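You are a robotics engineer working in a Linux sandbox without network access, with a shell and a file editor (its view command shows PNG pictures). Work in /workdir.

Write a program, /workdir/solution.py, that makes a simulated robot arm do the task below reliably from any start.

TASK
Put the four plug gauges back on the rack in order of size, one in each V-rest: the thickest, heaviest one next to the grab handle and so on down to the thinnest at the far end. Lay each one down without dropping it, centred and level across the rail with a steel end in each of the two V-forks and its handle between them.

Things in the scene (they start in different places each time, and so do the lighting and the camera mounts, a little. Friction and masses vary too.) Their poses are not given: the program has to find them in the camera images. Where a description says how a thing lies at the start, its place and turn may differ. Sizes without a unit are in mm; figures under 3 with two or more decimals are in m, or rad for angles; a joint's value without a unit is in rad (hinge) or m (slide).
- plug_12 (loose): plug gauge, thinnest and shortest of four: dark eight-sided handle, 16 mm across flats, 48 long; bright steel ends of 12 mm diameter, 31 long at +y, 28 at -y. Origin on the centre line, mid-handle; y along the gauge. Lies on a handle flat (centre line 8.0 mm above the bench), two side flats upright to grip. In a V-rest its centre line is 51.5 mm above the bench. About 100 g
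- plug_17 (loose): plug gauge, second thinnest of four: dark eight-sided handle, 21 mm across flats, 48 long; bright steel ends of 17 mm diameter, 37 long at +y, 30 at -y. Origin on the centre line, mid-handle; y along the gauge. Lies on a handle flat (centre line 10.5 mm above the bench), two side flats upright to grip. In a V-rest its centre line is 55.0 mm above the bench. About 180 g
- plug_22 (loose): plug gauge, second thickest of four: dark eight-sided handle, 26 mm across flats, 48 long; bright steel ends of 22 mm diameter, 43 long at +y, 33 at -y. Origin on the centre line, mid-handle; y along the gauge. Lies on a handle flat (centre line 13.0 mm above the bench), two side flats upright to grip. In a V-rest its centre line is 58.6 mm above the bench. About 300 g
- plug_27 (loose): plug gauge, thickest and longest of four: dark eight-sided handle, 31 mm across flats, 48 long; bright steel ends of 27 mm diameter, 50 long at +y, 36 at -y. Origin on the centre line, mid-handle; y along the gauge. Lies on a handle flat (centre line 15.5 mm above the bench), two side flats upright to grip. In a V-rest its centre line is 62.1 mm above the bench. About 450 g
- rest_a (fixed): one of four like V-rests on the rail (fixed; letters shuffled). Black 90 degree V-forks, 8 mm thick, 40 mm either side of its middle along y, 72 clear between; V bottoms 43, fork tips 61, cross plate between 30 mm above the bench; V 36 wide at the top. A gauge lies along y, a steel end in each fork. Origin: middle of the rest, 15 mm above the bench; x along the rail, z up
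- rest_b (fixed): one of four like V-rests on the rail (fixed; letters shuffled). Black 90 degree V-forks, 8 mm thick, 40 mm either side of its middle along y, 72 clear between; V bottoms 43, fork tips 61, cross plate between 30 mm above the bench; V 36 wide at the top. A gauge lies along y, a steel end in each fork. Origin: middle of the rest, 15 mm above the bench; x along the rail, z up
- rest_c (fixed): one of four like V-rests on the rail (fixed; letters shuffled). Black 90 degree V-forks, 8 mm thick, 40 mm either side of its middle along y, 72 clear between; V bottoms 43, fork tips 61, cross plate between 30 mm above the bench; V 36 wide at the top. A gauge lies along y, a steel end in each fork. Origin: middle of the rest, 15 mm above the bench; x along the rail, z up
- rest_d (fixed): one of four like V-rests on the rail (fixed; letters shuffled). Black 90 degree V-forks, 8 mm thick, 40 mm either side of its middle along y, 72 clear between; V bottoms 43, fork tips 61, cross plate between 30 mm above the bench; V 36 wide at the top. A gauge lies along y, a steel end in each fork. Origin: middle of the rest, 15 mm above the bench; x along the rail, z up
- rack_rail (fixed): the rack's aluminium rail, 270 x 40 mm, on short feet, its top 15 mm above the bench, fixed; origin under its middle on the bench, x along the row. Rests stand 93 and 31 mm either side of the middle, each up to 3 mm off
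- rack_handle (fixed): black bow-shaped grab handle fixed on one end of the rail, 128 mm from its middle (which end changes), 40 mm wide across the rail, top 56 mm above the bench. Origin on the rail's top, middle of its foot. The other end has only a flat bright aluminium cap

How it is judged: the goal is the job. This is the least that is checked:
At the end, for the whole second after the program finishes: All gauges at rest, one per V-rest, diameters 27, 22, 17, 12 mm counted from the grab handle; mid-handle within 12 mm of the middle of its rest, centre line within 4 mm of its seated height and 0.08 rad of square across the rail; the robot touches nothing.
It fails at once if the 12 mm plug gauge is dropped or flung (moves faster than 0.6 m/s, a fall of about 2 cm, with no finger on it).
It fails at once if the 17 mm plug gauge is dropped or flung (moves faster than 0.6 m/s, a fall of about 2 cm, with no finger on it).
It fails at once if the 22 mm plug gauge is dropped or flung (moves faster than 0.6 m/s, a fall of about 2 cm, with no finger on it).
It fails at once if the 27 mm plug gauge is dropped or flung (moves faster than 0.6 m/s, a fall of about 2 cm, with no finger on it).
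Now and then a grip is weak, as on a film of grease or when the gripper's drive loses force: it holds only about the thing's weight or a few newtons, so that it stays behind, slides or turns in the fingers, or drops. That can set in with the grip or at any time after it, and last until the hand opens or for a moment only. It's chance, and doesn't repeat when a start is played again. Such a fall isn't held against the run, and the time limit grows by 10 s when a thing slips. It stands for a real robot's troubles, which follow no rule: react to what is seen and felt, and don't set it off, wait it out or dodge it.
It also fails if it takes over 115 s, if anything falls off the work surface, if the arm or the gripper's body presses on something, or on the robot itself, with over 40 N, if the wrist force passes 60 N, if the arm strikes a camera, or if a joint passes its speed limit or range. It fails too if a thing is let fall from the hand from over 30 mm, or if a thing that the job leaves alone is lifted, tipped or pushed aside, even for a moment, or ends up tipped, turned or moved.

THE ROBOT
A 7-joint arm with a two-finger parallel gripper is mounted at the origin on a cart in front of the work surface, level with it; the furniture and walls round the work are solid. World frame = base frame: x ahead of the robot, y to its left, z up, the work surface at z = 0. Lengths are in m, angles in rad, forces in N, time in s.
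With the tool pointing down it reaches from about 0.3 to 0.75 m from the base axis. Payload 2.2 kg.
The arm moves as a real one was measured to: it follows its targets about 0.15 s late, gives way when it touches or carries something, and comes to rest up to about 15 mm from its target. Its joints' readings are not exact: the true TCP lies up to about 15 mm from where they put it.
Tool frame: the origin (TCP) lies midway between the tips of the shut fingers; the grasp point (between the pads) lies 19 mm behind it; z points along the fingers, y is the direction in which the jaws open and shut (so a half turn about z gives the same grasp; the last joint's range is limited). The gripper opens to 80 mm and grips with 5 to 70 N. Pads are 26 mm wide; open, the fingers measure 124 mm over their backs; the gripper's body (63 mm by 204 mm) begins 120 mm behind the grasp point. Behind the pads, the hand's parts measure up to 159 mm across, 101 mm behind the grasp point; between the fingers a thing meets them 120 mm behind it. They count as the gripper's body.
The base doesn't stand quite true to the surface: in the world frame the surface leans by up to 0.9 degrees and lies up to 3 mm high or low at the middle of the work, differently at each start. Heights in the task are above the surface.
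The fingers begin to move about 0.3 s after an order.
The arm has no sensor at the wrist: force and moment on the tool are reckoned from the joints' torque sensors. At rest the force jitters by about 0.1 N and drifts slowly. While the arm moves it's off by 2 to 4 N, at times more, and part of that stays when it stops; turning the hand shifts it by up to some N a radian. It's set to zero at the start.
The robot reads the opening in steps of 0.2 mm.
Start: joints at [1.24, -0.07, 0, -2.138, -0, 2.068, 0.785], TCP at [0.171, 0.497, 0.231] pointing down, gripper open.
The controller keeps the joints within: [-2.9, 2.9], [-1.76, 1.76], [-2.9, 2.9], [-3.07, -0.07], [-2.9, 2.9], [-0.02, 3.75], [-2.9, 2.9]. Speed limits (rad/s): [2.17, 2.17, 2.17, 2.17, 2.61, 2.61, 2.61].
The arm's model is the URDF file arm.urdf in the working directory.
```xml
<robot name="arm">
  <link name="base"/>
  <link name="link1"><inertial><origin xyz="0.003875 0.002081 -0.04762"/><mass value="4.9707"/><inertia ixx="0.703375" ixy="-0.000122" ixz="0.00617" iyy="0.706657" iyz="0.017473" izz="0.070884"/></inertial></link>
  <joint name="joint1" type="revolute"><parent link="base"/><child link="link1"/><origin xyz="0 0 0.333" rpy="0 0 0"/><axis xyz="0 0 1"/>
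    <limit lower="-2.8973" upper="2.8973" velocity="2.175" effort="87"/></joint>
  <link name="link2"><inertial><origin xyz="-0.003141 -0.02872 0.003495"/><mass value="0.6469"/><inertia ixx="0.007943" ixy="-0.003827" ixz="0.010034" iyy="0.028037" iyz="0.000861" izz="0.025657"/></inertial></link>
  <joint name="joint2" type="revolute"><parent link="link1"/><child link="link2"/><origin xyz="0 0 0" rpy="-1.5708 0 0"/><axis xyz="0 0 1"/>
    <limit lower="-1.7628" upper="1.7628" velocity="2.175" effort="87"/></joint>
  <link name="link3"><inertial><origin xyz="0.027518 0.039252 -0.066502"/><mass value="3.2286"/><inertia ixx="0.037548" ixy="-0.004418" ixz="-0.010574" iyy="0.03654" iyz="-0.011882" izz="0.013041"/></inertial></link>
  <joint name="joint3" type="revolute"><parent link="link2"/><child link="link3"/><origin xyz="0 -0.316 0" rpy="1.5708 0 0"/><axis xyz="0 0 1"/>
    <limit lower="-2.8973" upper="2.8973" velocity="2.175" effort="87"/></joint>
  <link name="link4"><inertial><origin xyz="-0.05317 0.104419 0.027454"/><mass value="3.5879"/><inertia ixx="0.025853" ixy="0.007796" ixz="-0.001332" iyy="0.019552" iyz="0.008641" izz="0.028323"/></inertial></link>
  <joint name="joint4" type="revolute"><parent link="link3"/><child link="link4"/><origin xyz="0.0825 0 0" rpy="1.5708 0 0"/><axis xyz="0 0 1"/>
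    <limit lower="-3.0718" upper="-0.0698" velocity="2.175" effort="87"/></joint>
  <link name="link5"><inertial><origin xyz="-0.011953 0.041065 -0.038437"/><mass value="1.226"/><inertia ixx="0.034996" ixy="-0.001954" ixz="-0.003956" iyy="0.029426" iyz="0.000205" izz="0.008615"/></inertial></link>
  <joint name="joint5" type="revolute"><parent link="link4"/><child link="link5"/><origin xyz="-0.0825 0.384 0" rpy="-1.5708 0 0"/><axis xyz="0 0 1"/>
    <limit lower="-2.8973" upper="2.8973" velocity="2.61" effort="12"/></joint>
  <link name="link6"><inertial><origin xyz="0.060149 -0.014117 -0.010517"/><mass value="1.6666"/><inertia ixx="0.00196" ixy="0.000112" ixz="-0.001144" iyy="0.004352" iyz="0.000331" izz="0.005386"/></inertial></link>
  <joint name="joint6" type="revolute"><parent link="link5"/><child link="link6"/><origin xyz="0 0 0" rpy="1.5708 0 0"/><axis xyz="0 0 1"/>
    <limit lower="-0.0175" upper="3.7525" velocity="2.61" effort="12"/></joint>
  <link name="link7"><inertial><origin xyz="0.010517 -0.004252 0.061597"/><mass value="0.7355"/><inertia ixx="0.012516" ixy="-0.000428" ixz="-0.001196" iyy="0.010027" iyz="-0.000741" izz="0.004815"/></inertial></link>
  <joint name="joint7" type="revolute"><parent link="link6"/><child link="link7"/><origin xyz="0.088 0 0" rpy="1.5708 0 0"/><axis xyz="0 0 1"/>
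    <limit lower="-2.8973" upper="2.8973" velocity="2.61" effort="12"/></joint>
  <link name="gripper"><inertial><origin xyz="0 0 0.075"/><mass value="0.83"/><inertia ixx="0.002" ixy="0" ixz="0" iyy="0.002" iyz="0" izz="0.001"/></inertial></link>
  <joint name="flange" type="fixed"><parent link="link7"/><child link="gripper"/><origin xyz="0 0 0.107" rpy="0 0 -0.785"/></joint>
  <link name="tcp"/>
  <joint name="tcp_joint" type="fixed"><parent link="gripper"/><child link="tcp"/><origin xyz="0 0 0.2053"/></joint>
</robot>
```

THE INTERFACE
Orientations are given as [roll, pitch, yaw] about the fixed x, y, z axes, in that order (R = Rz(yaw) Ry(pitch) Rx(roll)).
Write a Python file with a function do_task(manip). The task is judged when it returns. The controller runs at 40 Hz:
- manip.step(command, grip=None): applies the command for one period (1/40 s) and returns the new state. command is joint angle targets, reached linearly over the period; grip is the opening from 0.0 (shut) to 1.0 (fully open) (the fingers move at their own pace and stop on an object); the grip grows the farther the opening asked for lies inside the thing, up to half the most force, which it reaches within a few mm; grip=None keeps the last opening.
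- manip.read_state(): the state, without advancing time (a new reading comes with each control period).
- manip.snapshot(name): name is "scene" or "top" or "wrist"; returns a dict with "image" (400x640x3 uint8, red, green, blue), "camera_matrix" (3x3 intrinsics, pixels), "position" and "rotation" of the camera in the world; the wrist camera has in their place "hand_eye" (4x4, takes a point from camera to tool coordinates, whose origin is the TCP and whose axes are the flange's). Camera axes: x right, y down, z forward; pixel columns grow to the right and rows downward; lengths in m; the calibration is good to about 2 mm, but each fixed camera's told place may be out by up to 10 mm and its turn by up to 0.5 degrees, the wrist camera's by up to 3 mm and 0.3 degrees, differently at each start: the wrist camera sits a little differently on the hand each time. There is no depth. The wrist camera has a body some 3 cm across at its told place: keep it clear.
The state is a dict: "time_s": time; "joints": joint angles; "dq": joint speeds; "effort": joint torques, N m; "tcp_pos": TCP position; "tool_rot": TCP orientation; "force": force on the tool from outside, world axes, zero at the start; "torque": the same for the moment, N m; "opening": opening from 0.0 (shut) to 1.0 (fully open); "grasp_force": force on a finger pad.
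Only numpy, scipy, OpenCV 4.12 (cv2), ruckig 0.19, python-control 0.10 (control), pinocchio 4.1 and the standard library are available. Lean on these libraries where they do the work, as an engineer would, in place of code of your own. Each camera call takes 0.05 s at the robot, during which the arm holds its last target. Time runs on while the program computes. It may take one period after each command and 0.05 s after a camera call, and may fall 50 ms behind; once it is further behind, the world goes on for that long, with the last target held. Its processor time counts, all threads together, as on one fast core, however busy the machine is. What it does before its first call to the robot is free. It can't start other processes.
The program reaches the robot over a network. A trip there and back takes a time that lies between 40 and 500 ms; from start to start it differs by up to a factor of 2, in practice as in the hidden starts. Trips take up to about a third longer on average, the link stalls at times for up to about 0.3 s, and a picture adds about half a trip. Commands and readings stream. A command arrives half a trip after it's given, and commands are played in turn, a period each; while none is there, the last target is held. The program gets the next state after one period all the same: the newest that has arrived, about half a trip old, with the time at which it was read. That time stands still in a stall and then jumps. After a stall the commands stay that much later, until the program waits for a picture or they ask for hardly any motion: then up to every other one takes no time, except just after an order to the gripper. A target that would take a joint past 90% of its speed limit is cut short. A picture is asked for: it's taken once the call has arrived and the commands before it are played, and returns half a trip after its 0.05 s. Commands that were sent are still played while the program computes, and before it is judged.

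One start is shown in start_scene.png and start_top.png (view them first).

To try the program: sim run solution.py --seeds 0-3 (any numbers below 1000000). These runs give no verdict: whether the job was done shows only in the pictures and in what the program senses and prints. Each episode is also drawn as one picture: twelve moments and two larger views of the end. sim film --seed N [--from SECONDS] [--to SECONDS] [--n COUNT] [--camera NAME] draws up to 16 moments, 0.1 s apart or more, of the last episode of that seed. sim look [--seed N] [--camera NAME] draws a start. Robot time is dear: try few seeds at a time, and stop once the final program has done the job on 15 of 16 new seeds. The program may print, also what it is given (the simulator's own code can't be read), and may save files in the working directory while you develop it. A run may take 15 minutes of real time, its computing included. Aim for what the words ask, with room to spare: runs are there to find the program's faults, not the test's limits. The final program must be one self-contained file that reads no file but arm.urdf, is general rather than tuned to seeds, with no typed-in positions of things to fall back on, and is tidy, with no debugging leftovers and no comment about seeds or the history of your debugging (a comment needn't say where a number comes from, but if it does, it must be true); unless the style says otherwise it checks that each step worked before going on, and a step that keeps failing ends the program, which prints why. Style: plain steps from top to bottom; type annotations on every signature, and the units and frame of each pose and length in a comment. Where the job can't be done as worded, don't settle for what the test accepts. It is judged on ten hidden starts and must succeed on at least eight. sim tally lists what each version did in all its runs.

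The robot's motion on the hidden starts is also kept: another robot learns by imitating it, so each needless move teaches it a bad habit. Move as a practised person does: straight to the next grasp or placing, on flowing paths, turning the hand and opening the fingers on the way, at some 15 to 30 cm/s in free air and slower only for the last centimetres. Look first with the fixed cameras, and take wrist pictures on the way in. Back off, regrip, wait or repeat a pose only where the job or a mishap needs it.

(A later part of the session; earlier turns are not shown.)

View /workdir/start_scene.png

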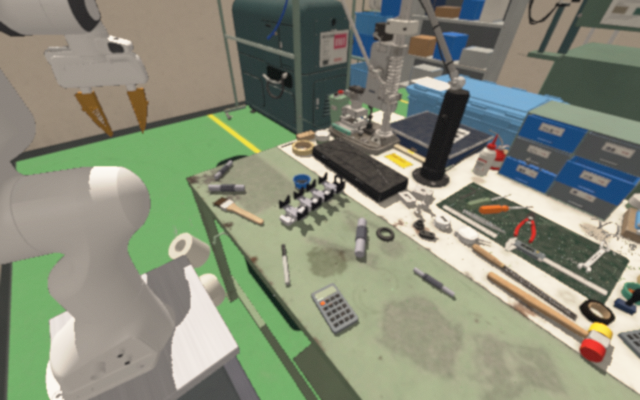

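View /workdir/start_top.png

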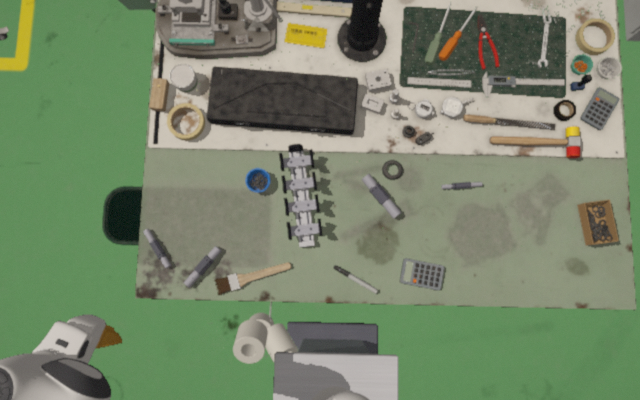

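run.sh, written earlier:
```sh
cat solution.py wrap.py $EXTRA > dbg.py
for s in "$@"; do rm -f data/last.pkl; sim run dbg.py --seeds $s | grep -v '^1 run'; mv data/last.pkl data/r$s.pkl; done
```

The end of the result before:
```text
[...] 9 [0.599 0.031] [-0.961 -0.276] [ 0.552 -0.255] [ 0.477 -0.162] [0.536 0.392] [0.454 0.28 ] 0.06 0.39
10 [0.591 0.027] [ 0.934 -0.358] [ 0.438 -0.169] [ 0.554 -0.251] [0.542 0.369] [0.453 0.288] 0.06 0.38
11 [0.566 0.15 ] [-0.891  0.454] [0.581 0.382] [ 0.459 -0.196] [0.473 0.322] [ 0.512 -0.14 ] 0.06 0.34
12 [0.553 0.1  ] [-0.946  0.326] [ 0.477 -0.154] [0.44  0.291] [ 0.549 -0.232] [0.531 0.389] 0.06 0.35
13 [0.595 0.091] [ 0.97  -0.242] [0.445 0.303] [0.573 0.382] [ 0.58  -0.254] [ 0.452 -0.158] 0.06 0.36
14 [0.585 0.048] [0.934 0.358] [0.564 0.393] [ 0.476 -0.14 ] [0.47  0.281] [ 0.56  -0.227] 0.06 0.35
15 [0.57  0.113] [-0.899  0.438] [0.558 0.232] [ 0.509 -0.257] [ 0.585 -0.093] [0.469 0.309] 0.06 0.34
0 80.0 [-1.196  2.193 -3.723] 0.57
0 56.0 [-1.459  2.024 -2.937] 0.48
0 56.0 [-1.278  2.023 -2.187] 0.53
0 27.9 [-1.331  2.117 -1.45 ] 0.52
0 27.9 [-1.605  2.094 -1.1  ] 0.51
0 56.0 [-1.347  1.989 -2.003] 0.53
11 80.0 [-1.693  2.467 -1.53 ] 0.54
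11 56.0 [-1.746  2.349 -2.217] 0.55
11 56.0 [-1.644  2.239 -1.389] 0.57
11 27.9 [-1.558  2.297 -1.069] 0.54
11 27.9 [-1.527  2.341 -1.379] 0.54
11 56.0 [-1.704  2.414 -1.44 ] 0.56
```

```bash
cd /workdir; bash run.sh 0 1
cat > plot2.py <<'E'
import pickle,sys,numpy as np,cv2,matplotlib; matplotlib.use('Agg'); import matplotlib.pyplot as plt
d=pickle.load(open(f'data/r{sys.argv[1]}.pkl','rb')); L=d['log']; t=np.array([l['st']['time_s'] for l in L])
f,ax=plt.subplots(6,1,figsize=(20,14),sharex=True); aim=np.array([l['aim'] for l in L]); pos=np.array([l['pos'] for l in L])
ax[0].plot(t,aim[:,2]*1e3,t,pos[:,2]*1e3); ax[0].set_ylim(-10,130)
ax[1].plot(t[5:],(pos[5:]-aim[:-5,:3])*1e3); ax[1].set_ylim(-8,8)
ax[2].plot(t,np.array([l['trim'] for l in L])*[1e3,1e3,1e3,100,100])
ax[3].plot(t,[l['st']['force'] for l in L])
ax[4].plot(t,[[l['st']['opening']*80,l['grip']*80,l['st']['grasp_force']] for l in L])
ax[5].plot(t[4:],np.linalg.norm(pos[4:]-pos[:-4],axis=1)/np.maximum(t[4:]-t[:-4],.02))
for a in ax:
    a.grid()
    for p in d['pics']: a.axvline(p[2]['time_s'],c='k',lw=.5)
if len(sys.argv)>2: ax[0].set_xlim(float(sys.argv[2]),float(sys.argv[3]))
plt.tight_layout(); plt.savefig('m.png',dpi=90)
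ims=[p[1]['image'][...,::-1] for p in d['pics'][2:]][-12:]; ims+=[ims[0]*0]*(-len(ims)%3)
cv2.imwrite('m2.png',np.vstack([np.hstack(ims[i:i+3]) for i in range(0,len(ims),3)]))
E
python plot2.py 0
```

View /workdir/m.png

View /workdir/m2.png

```text
seed 0: ran (8.45 s, 0.27 s of it while the program computed)
  peaks (forces smoothed over 0.04 s; joint_speed as a share of its limit): {'wrist_N': 14.52, 'joint_speed': 0.89}
  printed:
    Stopped: the 27 mm gauge did not come down to its rest.
seed 0 drawn, picture: /workdir/pics/film_21_0.png
seed 1: ran (9.1 s, 0.24 s of it while the program computed)
  peaks (forces smoothed over 0.04 s; joint_speed as a share of its limit): {'wrist_N': 19.0, 'joint_speed': 0.58}
  printed:
    Stopped: the 17 mm gauge did not come down to its rest.
seed 1 drawn, picture: /workdir/pics/film_22_1.png
```

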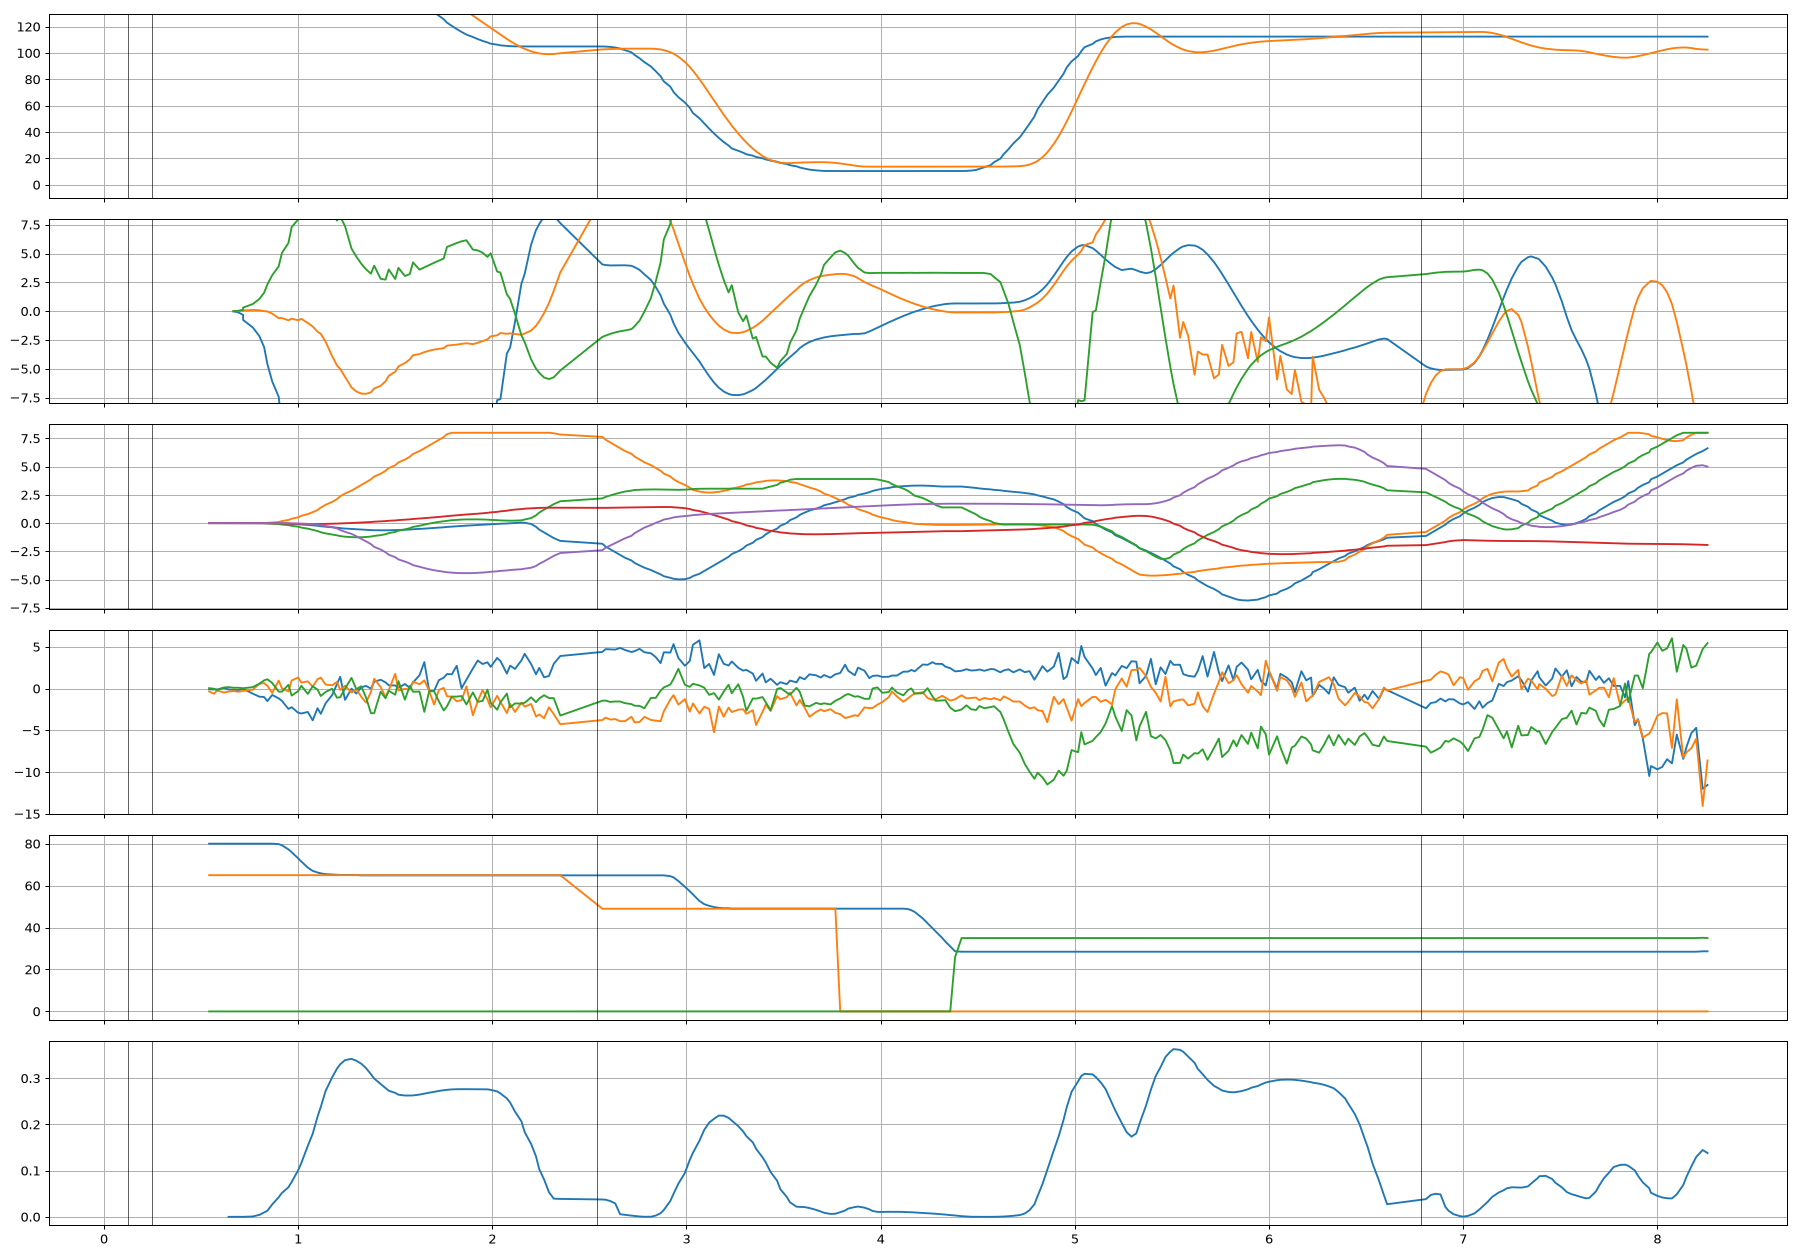

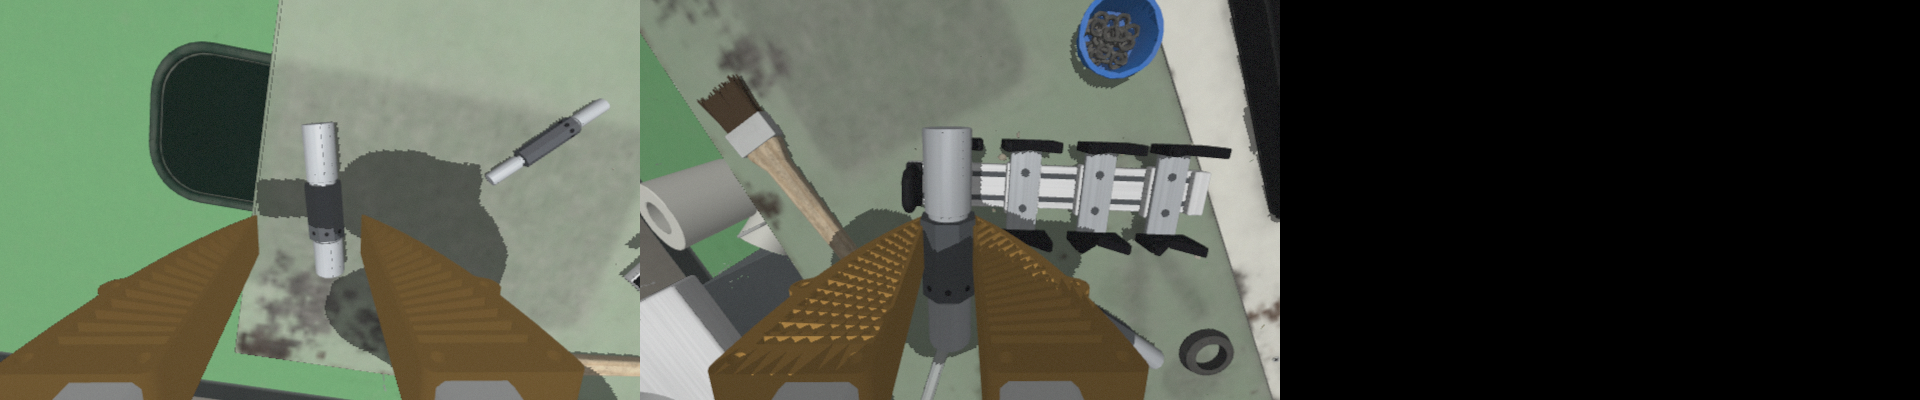

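```bash
cd /workdir; python -c "
import pickle,numpy as np
np.set_printoptions(precision=4,suppress=True,linewidth=170)
for k in (0,1):
  d=pickle.load(open(f'data/r{k}.pkl','rb'))
  for c in d['calls'][3:]: print(c)
  print(np.array([l['aim'] for l in d['log']])[-65::8]); print(d['log'][-70]['st']['opening']*80)
"
```

```text
('measure_gauge', 2, (None, 0, array([[ 0.2419,  0.9703,  0.    ,  0.4721],
       [-0.9703,  0.2419,  0.    ,  0.4688],
       [ 0.    ,  0.    ,  1.    ,  0.0155],
       [ 0.    ,  0.    ,  0.    ,  1.    ]])), (array([[ 0.2893,  0.9572, -0.0053,  0.4707],
       [-0.9572,  0.2893,  0.0013,  0.4671],
       [ 0.0028,  0.0047,  1.    ,  0.023 ],
       [ 0.    ,  0.    ,  0.    ,  1.    ]]), 0.7430555555555556))
('measure_held', 3, (None, 0, array([[ 0.9152,  0.4029, -0.0098,  0.4694],
       [-0.4029,  0.9152, -0.0072,  0.1151],
       [ 0.0061,  0.0105,  0.9999,  0.1247],
       [ 0.    ,  0.    ,  0.    ,  1.    ]])), (array([[ 0.9159,  0.4011, -0.0141,  0.4685],
       [-0.4013,  0.9157, -0.0189,  0.1137],
       [ 0.0053,  0.023 ,  0.9997,  0.1246],
       [ 0.    ,  0.    ,  0.    ,  1.    ]]), 0.573170731707317))
('measure_rests', 3, (None, array([[-0.8829, -0.4695,  0.    ,  0.5589],
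       [ 0.4695, -0.8829,  0.    ,  0.0861],
       [ 0.    ,  0.    ,  1.    ,  0.    ],
       [ 0.    ,  0.    ,  0.    ,  1.    ]]), {}, [(array([[0.473 , 0.0854, 0.1306],
       [0.4646, 0.0889, 0.1396],
       [0.4528, 0.094 , 0.1395],
       [0.4446, 0.0979, 0.1304],
       [0.4448, 0.0981, 0.1176],
       [0.4533, 0.0946, 0.1085],
       [0.465 , 0.0895, 0.1086],
       [0.4732, 0.0857, 0.1177],
       [0.4923, 0.1294, 0.1317],
       [0.4838, 0.1328, 0.1407],
       [0.4721, 0.138 , 0.1406],
       [0.4639, 0.1418, 0.1315],
       [0.4641, 0.1421, 0.1187],
       [0.4725, 0.1386, 0.1096],
       [0.4843, 0.1334, 0.1097],
       [0.4925, 0.1296, 0.1188]]), 1), (array([[0.4904, 0.1303, 0.127 ],
       [0.4895, 0.1306, 0.1304],
       [0.4879, 0.1313, 0.1334],
       [0.4856, 0.1322, 0.1359],
       [0.4827, 0.1334, 0.1377],
       [0.4796, 0.1348, 0.1386],
       [0.4764, 0.1362, 0.1385],
       [0.4733, 0.1376, 0.1376],
       [0.4705, 0.1388, 0.1358],
       [0.4683, 0.1399, 0.1333],
       [0.4667, 0.1406, 0.1303],
       [0.4659, 0.1411, 0.1269],
       [0.4659, 0.1411, 0.1233],
       [0.4668, 0.1408, 0.1199],
       [0.4685, 0.1402, 0.1169],
       [0.4708, 0.1392, 0.1144],
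       [0.4736, 0.138 , 0.1127],
       [0.4768, 0.1367, 0.1118],
       [0.48  , 0.1353, 0.1118],
       [0.4831, 0.1339, 0.1127],
       [0.4859, 0.1326, 0.1145],
       [0.4881, 0.1316, 0.117 ],
       [0.4897, 0.1308, 0.1201],
       [0.4905, 0.1304, 0.1235],
       [0.5105, 0.1761, 0.1282],
       [0.5096, 0.1764, 0.1316],
       [0.5079, 0.177 , 0.1346],
       [0.5056, 0.178 , 0.1371],
       [0.5028, 0.1792, 0.1388],
       [0.4997, 0.1805, 0.1397],
       [0.4964, 0.182 , 0.1397],
       [0.4933, 0.1833, 0.1388],
       [0.4906, 0.1846, 0.137 ],
       [0.4883, 0.1856, 0.1345],
       [0.4867, 0.1864, 0.1314],
       [0.4859, 0.1868, 0.128 ],
       [0.486 , 0.1869, 0.1245],
       [0.4869, 0.1866, 0.1211],
       [0.4885, 0.186 , 0.1181],
       [0.4909, 0.185 , 0.1156],
       [0.4937, 0.1838, 0.1138],
       [0.4968, 0.1825, 0.1129],
       [0.5   , 0.181 , 0.113 ],
       [0.5031, 0.1797, 0.1139],
       [0.5059, 0.1784, 0.1157],
       [0.5082, 0.1774, 0.1182],
       [0.5097, 0.1766, 0.1212],
       [0.5105, 0.1762, 0.1246]]), 2), (array([[0.4712, 0.0864, 0.1259],
       [0.4703, 0.0867, 0.1293],
       [0.4686, 0.0873, 0.1323],
       [0.4663, 0.0883, 0.1348],
       [0.4635, 0.0895, 0.1366],
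       [0.4603, 0.0908, 0.1375],
       [0.4571, 0.0922, 0.1374],
       [0.454 , 0.0936, 0.1365],
       [0.4512, 0.0949, 0.1347],
       [0.449 , 0.0959, 0.1322],
       [0.4474, 0.0967, 0.1292],
       [0.4466, 0.0971, 0.1258],
       [0.4467, 0.0972, 0.1222],
       [0.4476, 0.0969, 0.1188],
       [0.4492, 0.0962, 0.1158],
       [0.4515, 0.0953, 0.1133],
       [0.4544, 0.0941, 0.1116],
       [0.4575, 0.0927, 0.1107],
       [0.4607, 0.0913, 0.1107],
       [0.4638, 0.0899, 0.1116],
       [0.4666, 0.0887, 0.1134],
       [0.4688, 0.0876, 0.1159],
       [0.4704, 0.0869, 0.119 ],
       [0.4712, 0.0864, 0.1224],
       [0.4567, 0.0534, 0.1251],
       [0.4558, 0.0537, 0.1285],
       [0.4542, 0.0543, 0.1315],
       [0.4519, 0.0553, 0.134 ],
       [0.449 , 0.0565, 0.1357],
       [0.4459, 0.0578, 0.1366],
       [0.4427, 0.0592, 0.1366],
       [0.4396, 0.0606, 0.1357],
       [0.4368, 0.0619, 0.1339],
       [0.4346, 0.0629, 0.1314],
       [0.433 , 0.0637, 0.1283],
       [0.4322, 0.0641, 0.1249],
       [0.4322, 0.0642, 0.1214],
       [0.4331, 0.0639, 0.118 ],
       [0.4348, 0.0632, 0.115 ],
       [0.4371, 0.0623, 0.1125],
       [0.4399, 0.0611, 0.1108],
       [0.4431, 0.0598, 0.1099],
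       [0.4463, 0.0583, 0.1099],
       [0.4494, 0.057 , 0.1108],
       [0.4522, 0.0557, 0.1126],
       [0.4544, 0.0547, 0.1151],
       [0.456 , 0.0539, 0.1181],
       [0.4568, 0.0535, 0.1216]]), 2)]), (array([[-0.902 , -0.4318,  0.0035,  0.5618],
       [ 0.4317, -0.9014,  0.0326,  0.0896],
       [-0.0109,  0.031 ,  0.9995,  0.0028],
       [ 0.    ,  0.    ,  0.    ,  1.    ]]), {0: array([[-0.902 , -0.4318,  0.0035,  0.4781],
       [ 0.4317, -0.9014,  0.0326,  0.1318],
       [-0.0109,  0.031 ,  0.9995,  0.0639],
       [ 0.    ,  0.    ,  0.    ,  1.    ]]), 1: array([[-0.902 , -0.4318,  0.0035,  0.5326],
       [ 0.4317, -0.9014,  0.0326,  0.1057],
       [-0.0109,  0.031 ,  0.9995,  0.0611],
       [ 0.    ,  0.    ,  0.    ,  1.    ]]), 2: array([[-0.902 , -0.4318,  0.0035,  0.5903],
       [ 0.4317, -0.9014,  0.0326,  0.0779],
       [-0.0109,  0.031 ,  0.9995,  0.0582],
       [ 0.    ,  0.    ,  0.    ,  1.    ]]), 3: array([[-0.902 , -0.4318,  0.0035,  0.6471],
       [ 0.4317, -0.9014,  0.0326,  0.0506],
       [-0.0109,  0.031 ,  0.9995,  0.0554],
       [ 0.    ,  0.    ,  0.    ,  1.    ]])}))
[[ 0.4768  0.1298  0.1125 -0.      1.0818]
 [ 0.4768  0.1297  0.1125 -0.0019  1.0821]
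 [ 0.4768  0.1296  0.1125 -0.089   1.0833]
 [ 0.4766  0.1292  0.1125 -0.3442  1.0868]
 [ 0.4764  0.1286  0.1125 -0.6442  1.0908]
 [ 0.4762  0.1281  0.1125 -0.9442  1.0949]
 [ 0.4761  0.1276  0.1125 -1.2442  1.0989]
 [ 0.4759  0.1271  0.1125 -1.5442  1.103 ]
 [ 0.4758  0.1269  0.1125 -1.7129  1.1053]]
28.486956521739128
('measure_gauge', 2, (None, 2, array([[ 0.5592, -0.829 ,  0.    ,  0.5144],
       [ 0.829 ,  0.5592,  0.    ,  0.4476],
       [ 0.    ,  0.    ,  1.    ,  0.0105],
       [ 0.    ,  0.    ,  0.    ,  1.    ]])), (array([[ 0.4994, -0.8663, -0.0022,  0.5346],
       [ 0.8663,  0.4994,  0.0017,  0.4376],
       [-0.0004, -0.0028,  1.    ,  0.0131],
       [ 0.    ,  0.    ,  0.    ,  1.    ]]), 0.7714285714285715))
('measure_held', 3, (None, 2, array([[ 0.907 , -0.4211,  0.003 ,  0.5242],
       [ 0.4211,  0.907 ,  0.0002,  0.0408],
       [-0.0028,  0.001 ,  1.    ,  0.1121],
       [ 0.    ,  0.    ,  0.    ,  1.    ]])), (array([[ 0.9057, -0.4239,  0.0008,  0.5237],
       [ 0.4239,  0.9057,  0.0099,  0.0415],
       [-0.0049, -0.0086,  1.    ,  0.1113],
       [ 0.    ,  0.    ,  0.    ,  1.    ]]), 0.696078431372549))
('measure_rests', 3, (None, array([[ 0.8988, -0.4384,  0.    ,  0.5537],
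       [ 0.4384,  0.8988,  0.    ,  0.0647],
       [ 0.    ,  0.    ,  1.    ,  0.    ],
       [ 0.    ,  0.    ,  0.    ,  1.    ]]), {}, [(array([[0.5434, 0.0243, 0.1158],
       [0.5379, 0.0217, 0.1219],
       [0.53  , 0.018 , 0.122 ],
       [0.5244, 0.0154, 0.1159],
       [0.5244, 0.0153, 0.1072],
       [0.53  , 0.0178, 0.101 ],
       [0.5378, 0.0215, 0.101 ],
       [0.5434, 0.0242, 0.1071],
       [0.5231, 0.0677, 0.1154],
       [0.5175, 0.0652, 0.1215],
       [0.5096, 0.0615, 0.1216],
       [0.5041, 0.0588, 0.1155],
       [0.5041, 0.0587, 0.1068],
       [0.5096, 0.0613, 0.1006],
       [0.5175, 0.065 , 0.1005],
       [0.5231, 0.0676, 0.1067]]), 1), (array([[0.5212, 0.0668, 0.1121],
       [0.5207, 0.0666, 0.1143],
       [0.5197, 0.0661, 0.1162],
       [0.5183, 0.0655, 0.1178],
       [0.5165, 0.0647, 0.1189],
       [0.5146, 0.0638, 0.1195],
       [0.5126, 0.0628, 0.1195],
       [0.5106, 0.0619, 0.1189],
       [0.5089, 0.0611, 0.1178],
       [0.5075, 0.0604, 0.1163],
       [0.5065, 0.0599, 0.1143],
       [0.5059, 0.0597, 0.1122],
       [0.5059, 0.0596, 0.11  ],
       [0.5064, 0.0599, 0.1078],
       [0.5075, 0.0603, 0.1059],
       [0.5089, 0.061 , 0.1043],
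       [0.5106, 0.0618, 0.1032],
       [0.5126, 0.0627, 0.1026],
       [0.5146, 0.0636, 0.1026],
       [0.5165, 0.0645, 0.1032],
       [0.5182, 0.0654, 0.1043],
       [0.5197, 0.066 , 0.1059],
       [0.5207, 0.0665, 0.1078],
       [0.5212, 0.0668, 0.1099],
       [0.5055, 0.1003, 0.1118],
       [0.505 , 0.1001, 0.114 ],
       [0.504 , 0.0997, 0.1159],
       [0.5026, 0.099 , 0.1175],
       [0.5008, 0.0982, 0.1186],
       [0.4989, 0.0973, 0.1192],
       [0.4969, 0.0964, 0.1192],
       [0.4949, 0.0954, 0.1186],
       [0.4932, 0.0946, 0.1175],
       [0.4918, 0.0939, 0.1159],
       [0.4908, 0.0934, 0.114 ],
       [0.4902, 0.0932, 0.1119],
       [0.4902, 0.0932, 0.1097],
       [0.4908, 0.0934, 0.1075],
       [0.4918, 0.0938, 0.1056],
       [0.4932, 0.0945, 0.104 ],
       [0.4949, 0.0953, 0.1029],
       [0.4969, 0.0962, 0.1023],
       [0.4989, 0.0971, 0.1023],
       [0.5008, 0.098 , 0.1029],
       [0.5026, 0.0989, 0.104 ],
       [0.504 , 0.0995, 0.1055],
       [0.505 , 0.1   , 0.1074],
       [0.5055, 0.1003, 0.1096]]), 2), (array([[ 0.5415,  0.0233,  0.1125],
       [ 0.541 ,  0.0231,  0.1147],
       [ 0.54  ,  0.0227,  0.1166],
       [ 0.5386,  0.022 ,  0.1182],
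       [ 0.5369,  0.0212,  0.1193],
       [ 0.5349,  0.0203,  0.1199],
       [ 0.5329,  0.0194,  0.1199],
       [ 0.531 ,  0.0185,  0.1193],
       [ 0.5292,  0.0176,  0.1182],
       [ 0.5278,  0.017 ,  0.1167],
       [ 0.5268,  0.0165,  0.1148],
       [ 0.5263,  0.0162,  0.1126],
       [ 0.5263,  0.0162,  0.1104],
       [ 0.5268,  0.0164,  0.1083],
       [ 0.5278,  0.0169,  0.1063],
       [ 0.5292,  0.0175,  0.1048],
       [ 0.531 ,  0.0183,  0.1036],
       [ 0.5329,  0.0192,  0.103 ],
       [ 0.5349,  0.0201,  0.103 ],
       [ 0.5369,  0.0211,  0.1036],
       [ 0.5386,  0.0219,  0.1047],
       [ 0.54  ,  0.0226,  0.1063],
       [ 0.541 ,  0.0231,  0.1082],
       [ 0.5415,  0.0233,  0.1103],
       [ 0.5543, -0.0038,  0.1128],
       [ 0.5537, -0.004 ,  0.1149],
       [ 0.5527, -0.0045,  0.1169],
       [ 0.5513, -0.0051,  0.1184],
       [ 0.5496, -0.006 ,  0.1196],
       [ 0.5476, -0.0069,  0.1202],
       [ 0.5456, -0.0078,  0.1202],
       [ 0.5437, -0.0087,  0.1196],
       [ 0.542 , -0.0095,  0.1185],
       [ 0.5405, -0.0102,  0.1169],
       [ 0.5395, -0.0107,  0.115 ],
       [ 0.539 , -0.011 ,  0.1129],
       [ 0.539 , -0.011 ,  0.1107],
       [ 0.5395, -0.0108,  0.1085],
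       [ 0.5405, -0.0103,  0.1066],
       [ 0.5419, -0.0097,  0.105 ],
       [ 0.5437, -0.0089,  0.1039],
       [ 0.5456, -0.008 ,  0.1033],
       [ 0.5476, -0.007 ,  0.1033],
       [ 0.5496, -0.0061,  0.1039],
       [ 0.5513, -0.0053,  0.105 ],
       [ 0.5527, -0.0046,  0.1065],
       [ 0.5537, -0.0041,  0.1084],
       [ 0.5543, -0.0038,  0.1106]]), 2)]), (array([[ 0.8842, -0.467 , -0.0109,  0.5742],
       [ 0.467 ,  0.883 ,  0.0468,  0.0504],
       [-0.0122, -0.0464,  0.9988, -0.0028],
       [ 0.    ,  0.    ,  0.    ,  1.    ]]), {0: array([[ 0.8842, -0.467 , -0.0109,  0.656 ],
       [ 0.467 ,  0.883 ,  0.0468,  0.0969],
       [-0.0122, -0.0464,  0.9988,  0.0581],
       [ 0.    ,  0.    ,  0.    ,  1.    ]]), 1: array([[ 0.8842, -0.467 , -0.0109,  0.6009],
       [ 0.467 ,  0.883 ,  0.0468,  0.0676],
       [-0.0122, -0.0464,  0.9988,  0.0554],
       [ 0.    ,  0.    ,  0.    ,  1.    ]]), 2: array([[ 0.8842, -0.467 , -0.0109,  0.5469],
       [ 0.467 ,  0.883 ,  0.0468,  0.0389],
       [-0.0122, -0.0464,  0.9988,  0.0525],
       [ 0.    ,  0.    ,  0.    ,  1.    ]]), 3: array([[ 0.8842, -0.467 , -0.0109,  0.4907],
       [ 0.467 ,  0.883 ,  0.0468,  0.009 ],
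       [-0.0122, -0.0464,  0.9988,  0.0498],
       [ 0.    ,  0.    ,  0.    ,  1.    ]])}))
[[ 0.5279  0.1788  0.1076 -0.      2.2201]
 [ 0.527   0.1228  0.1076 -0.      2.1343]
 [ 0.5262  0.0725  0.1076 -0.      2.0572]
 [ 0.5258  0.052   0.1076 -0.      2.0259]
 [ 0.5261  0.051   0.1073  0.0006  2.0251]
 [ 0.5369  0.0454  0.0927  0.0199  2.0422]
 [ 0.5462  0.0406  0.0672  0.0366  2.0571]
 [ 0.5463  0.0405  0.0572  0.0368  2.0573]
 [ 0.5463  0.0405  0.0532  0.0368  2.0573]]
18.40993788819876
```

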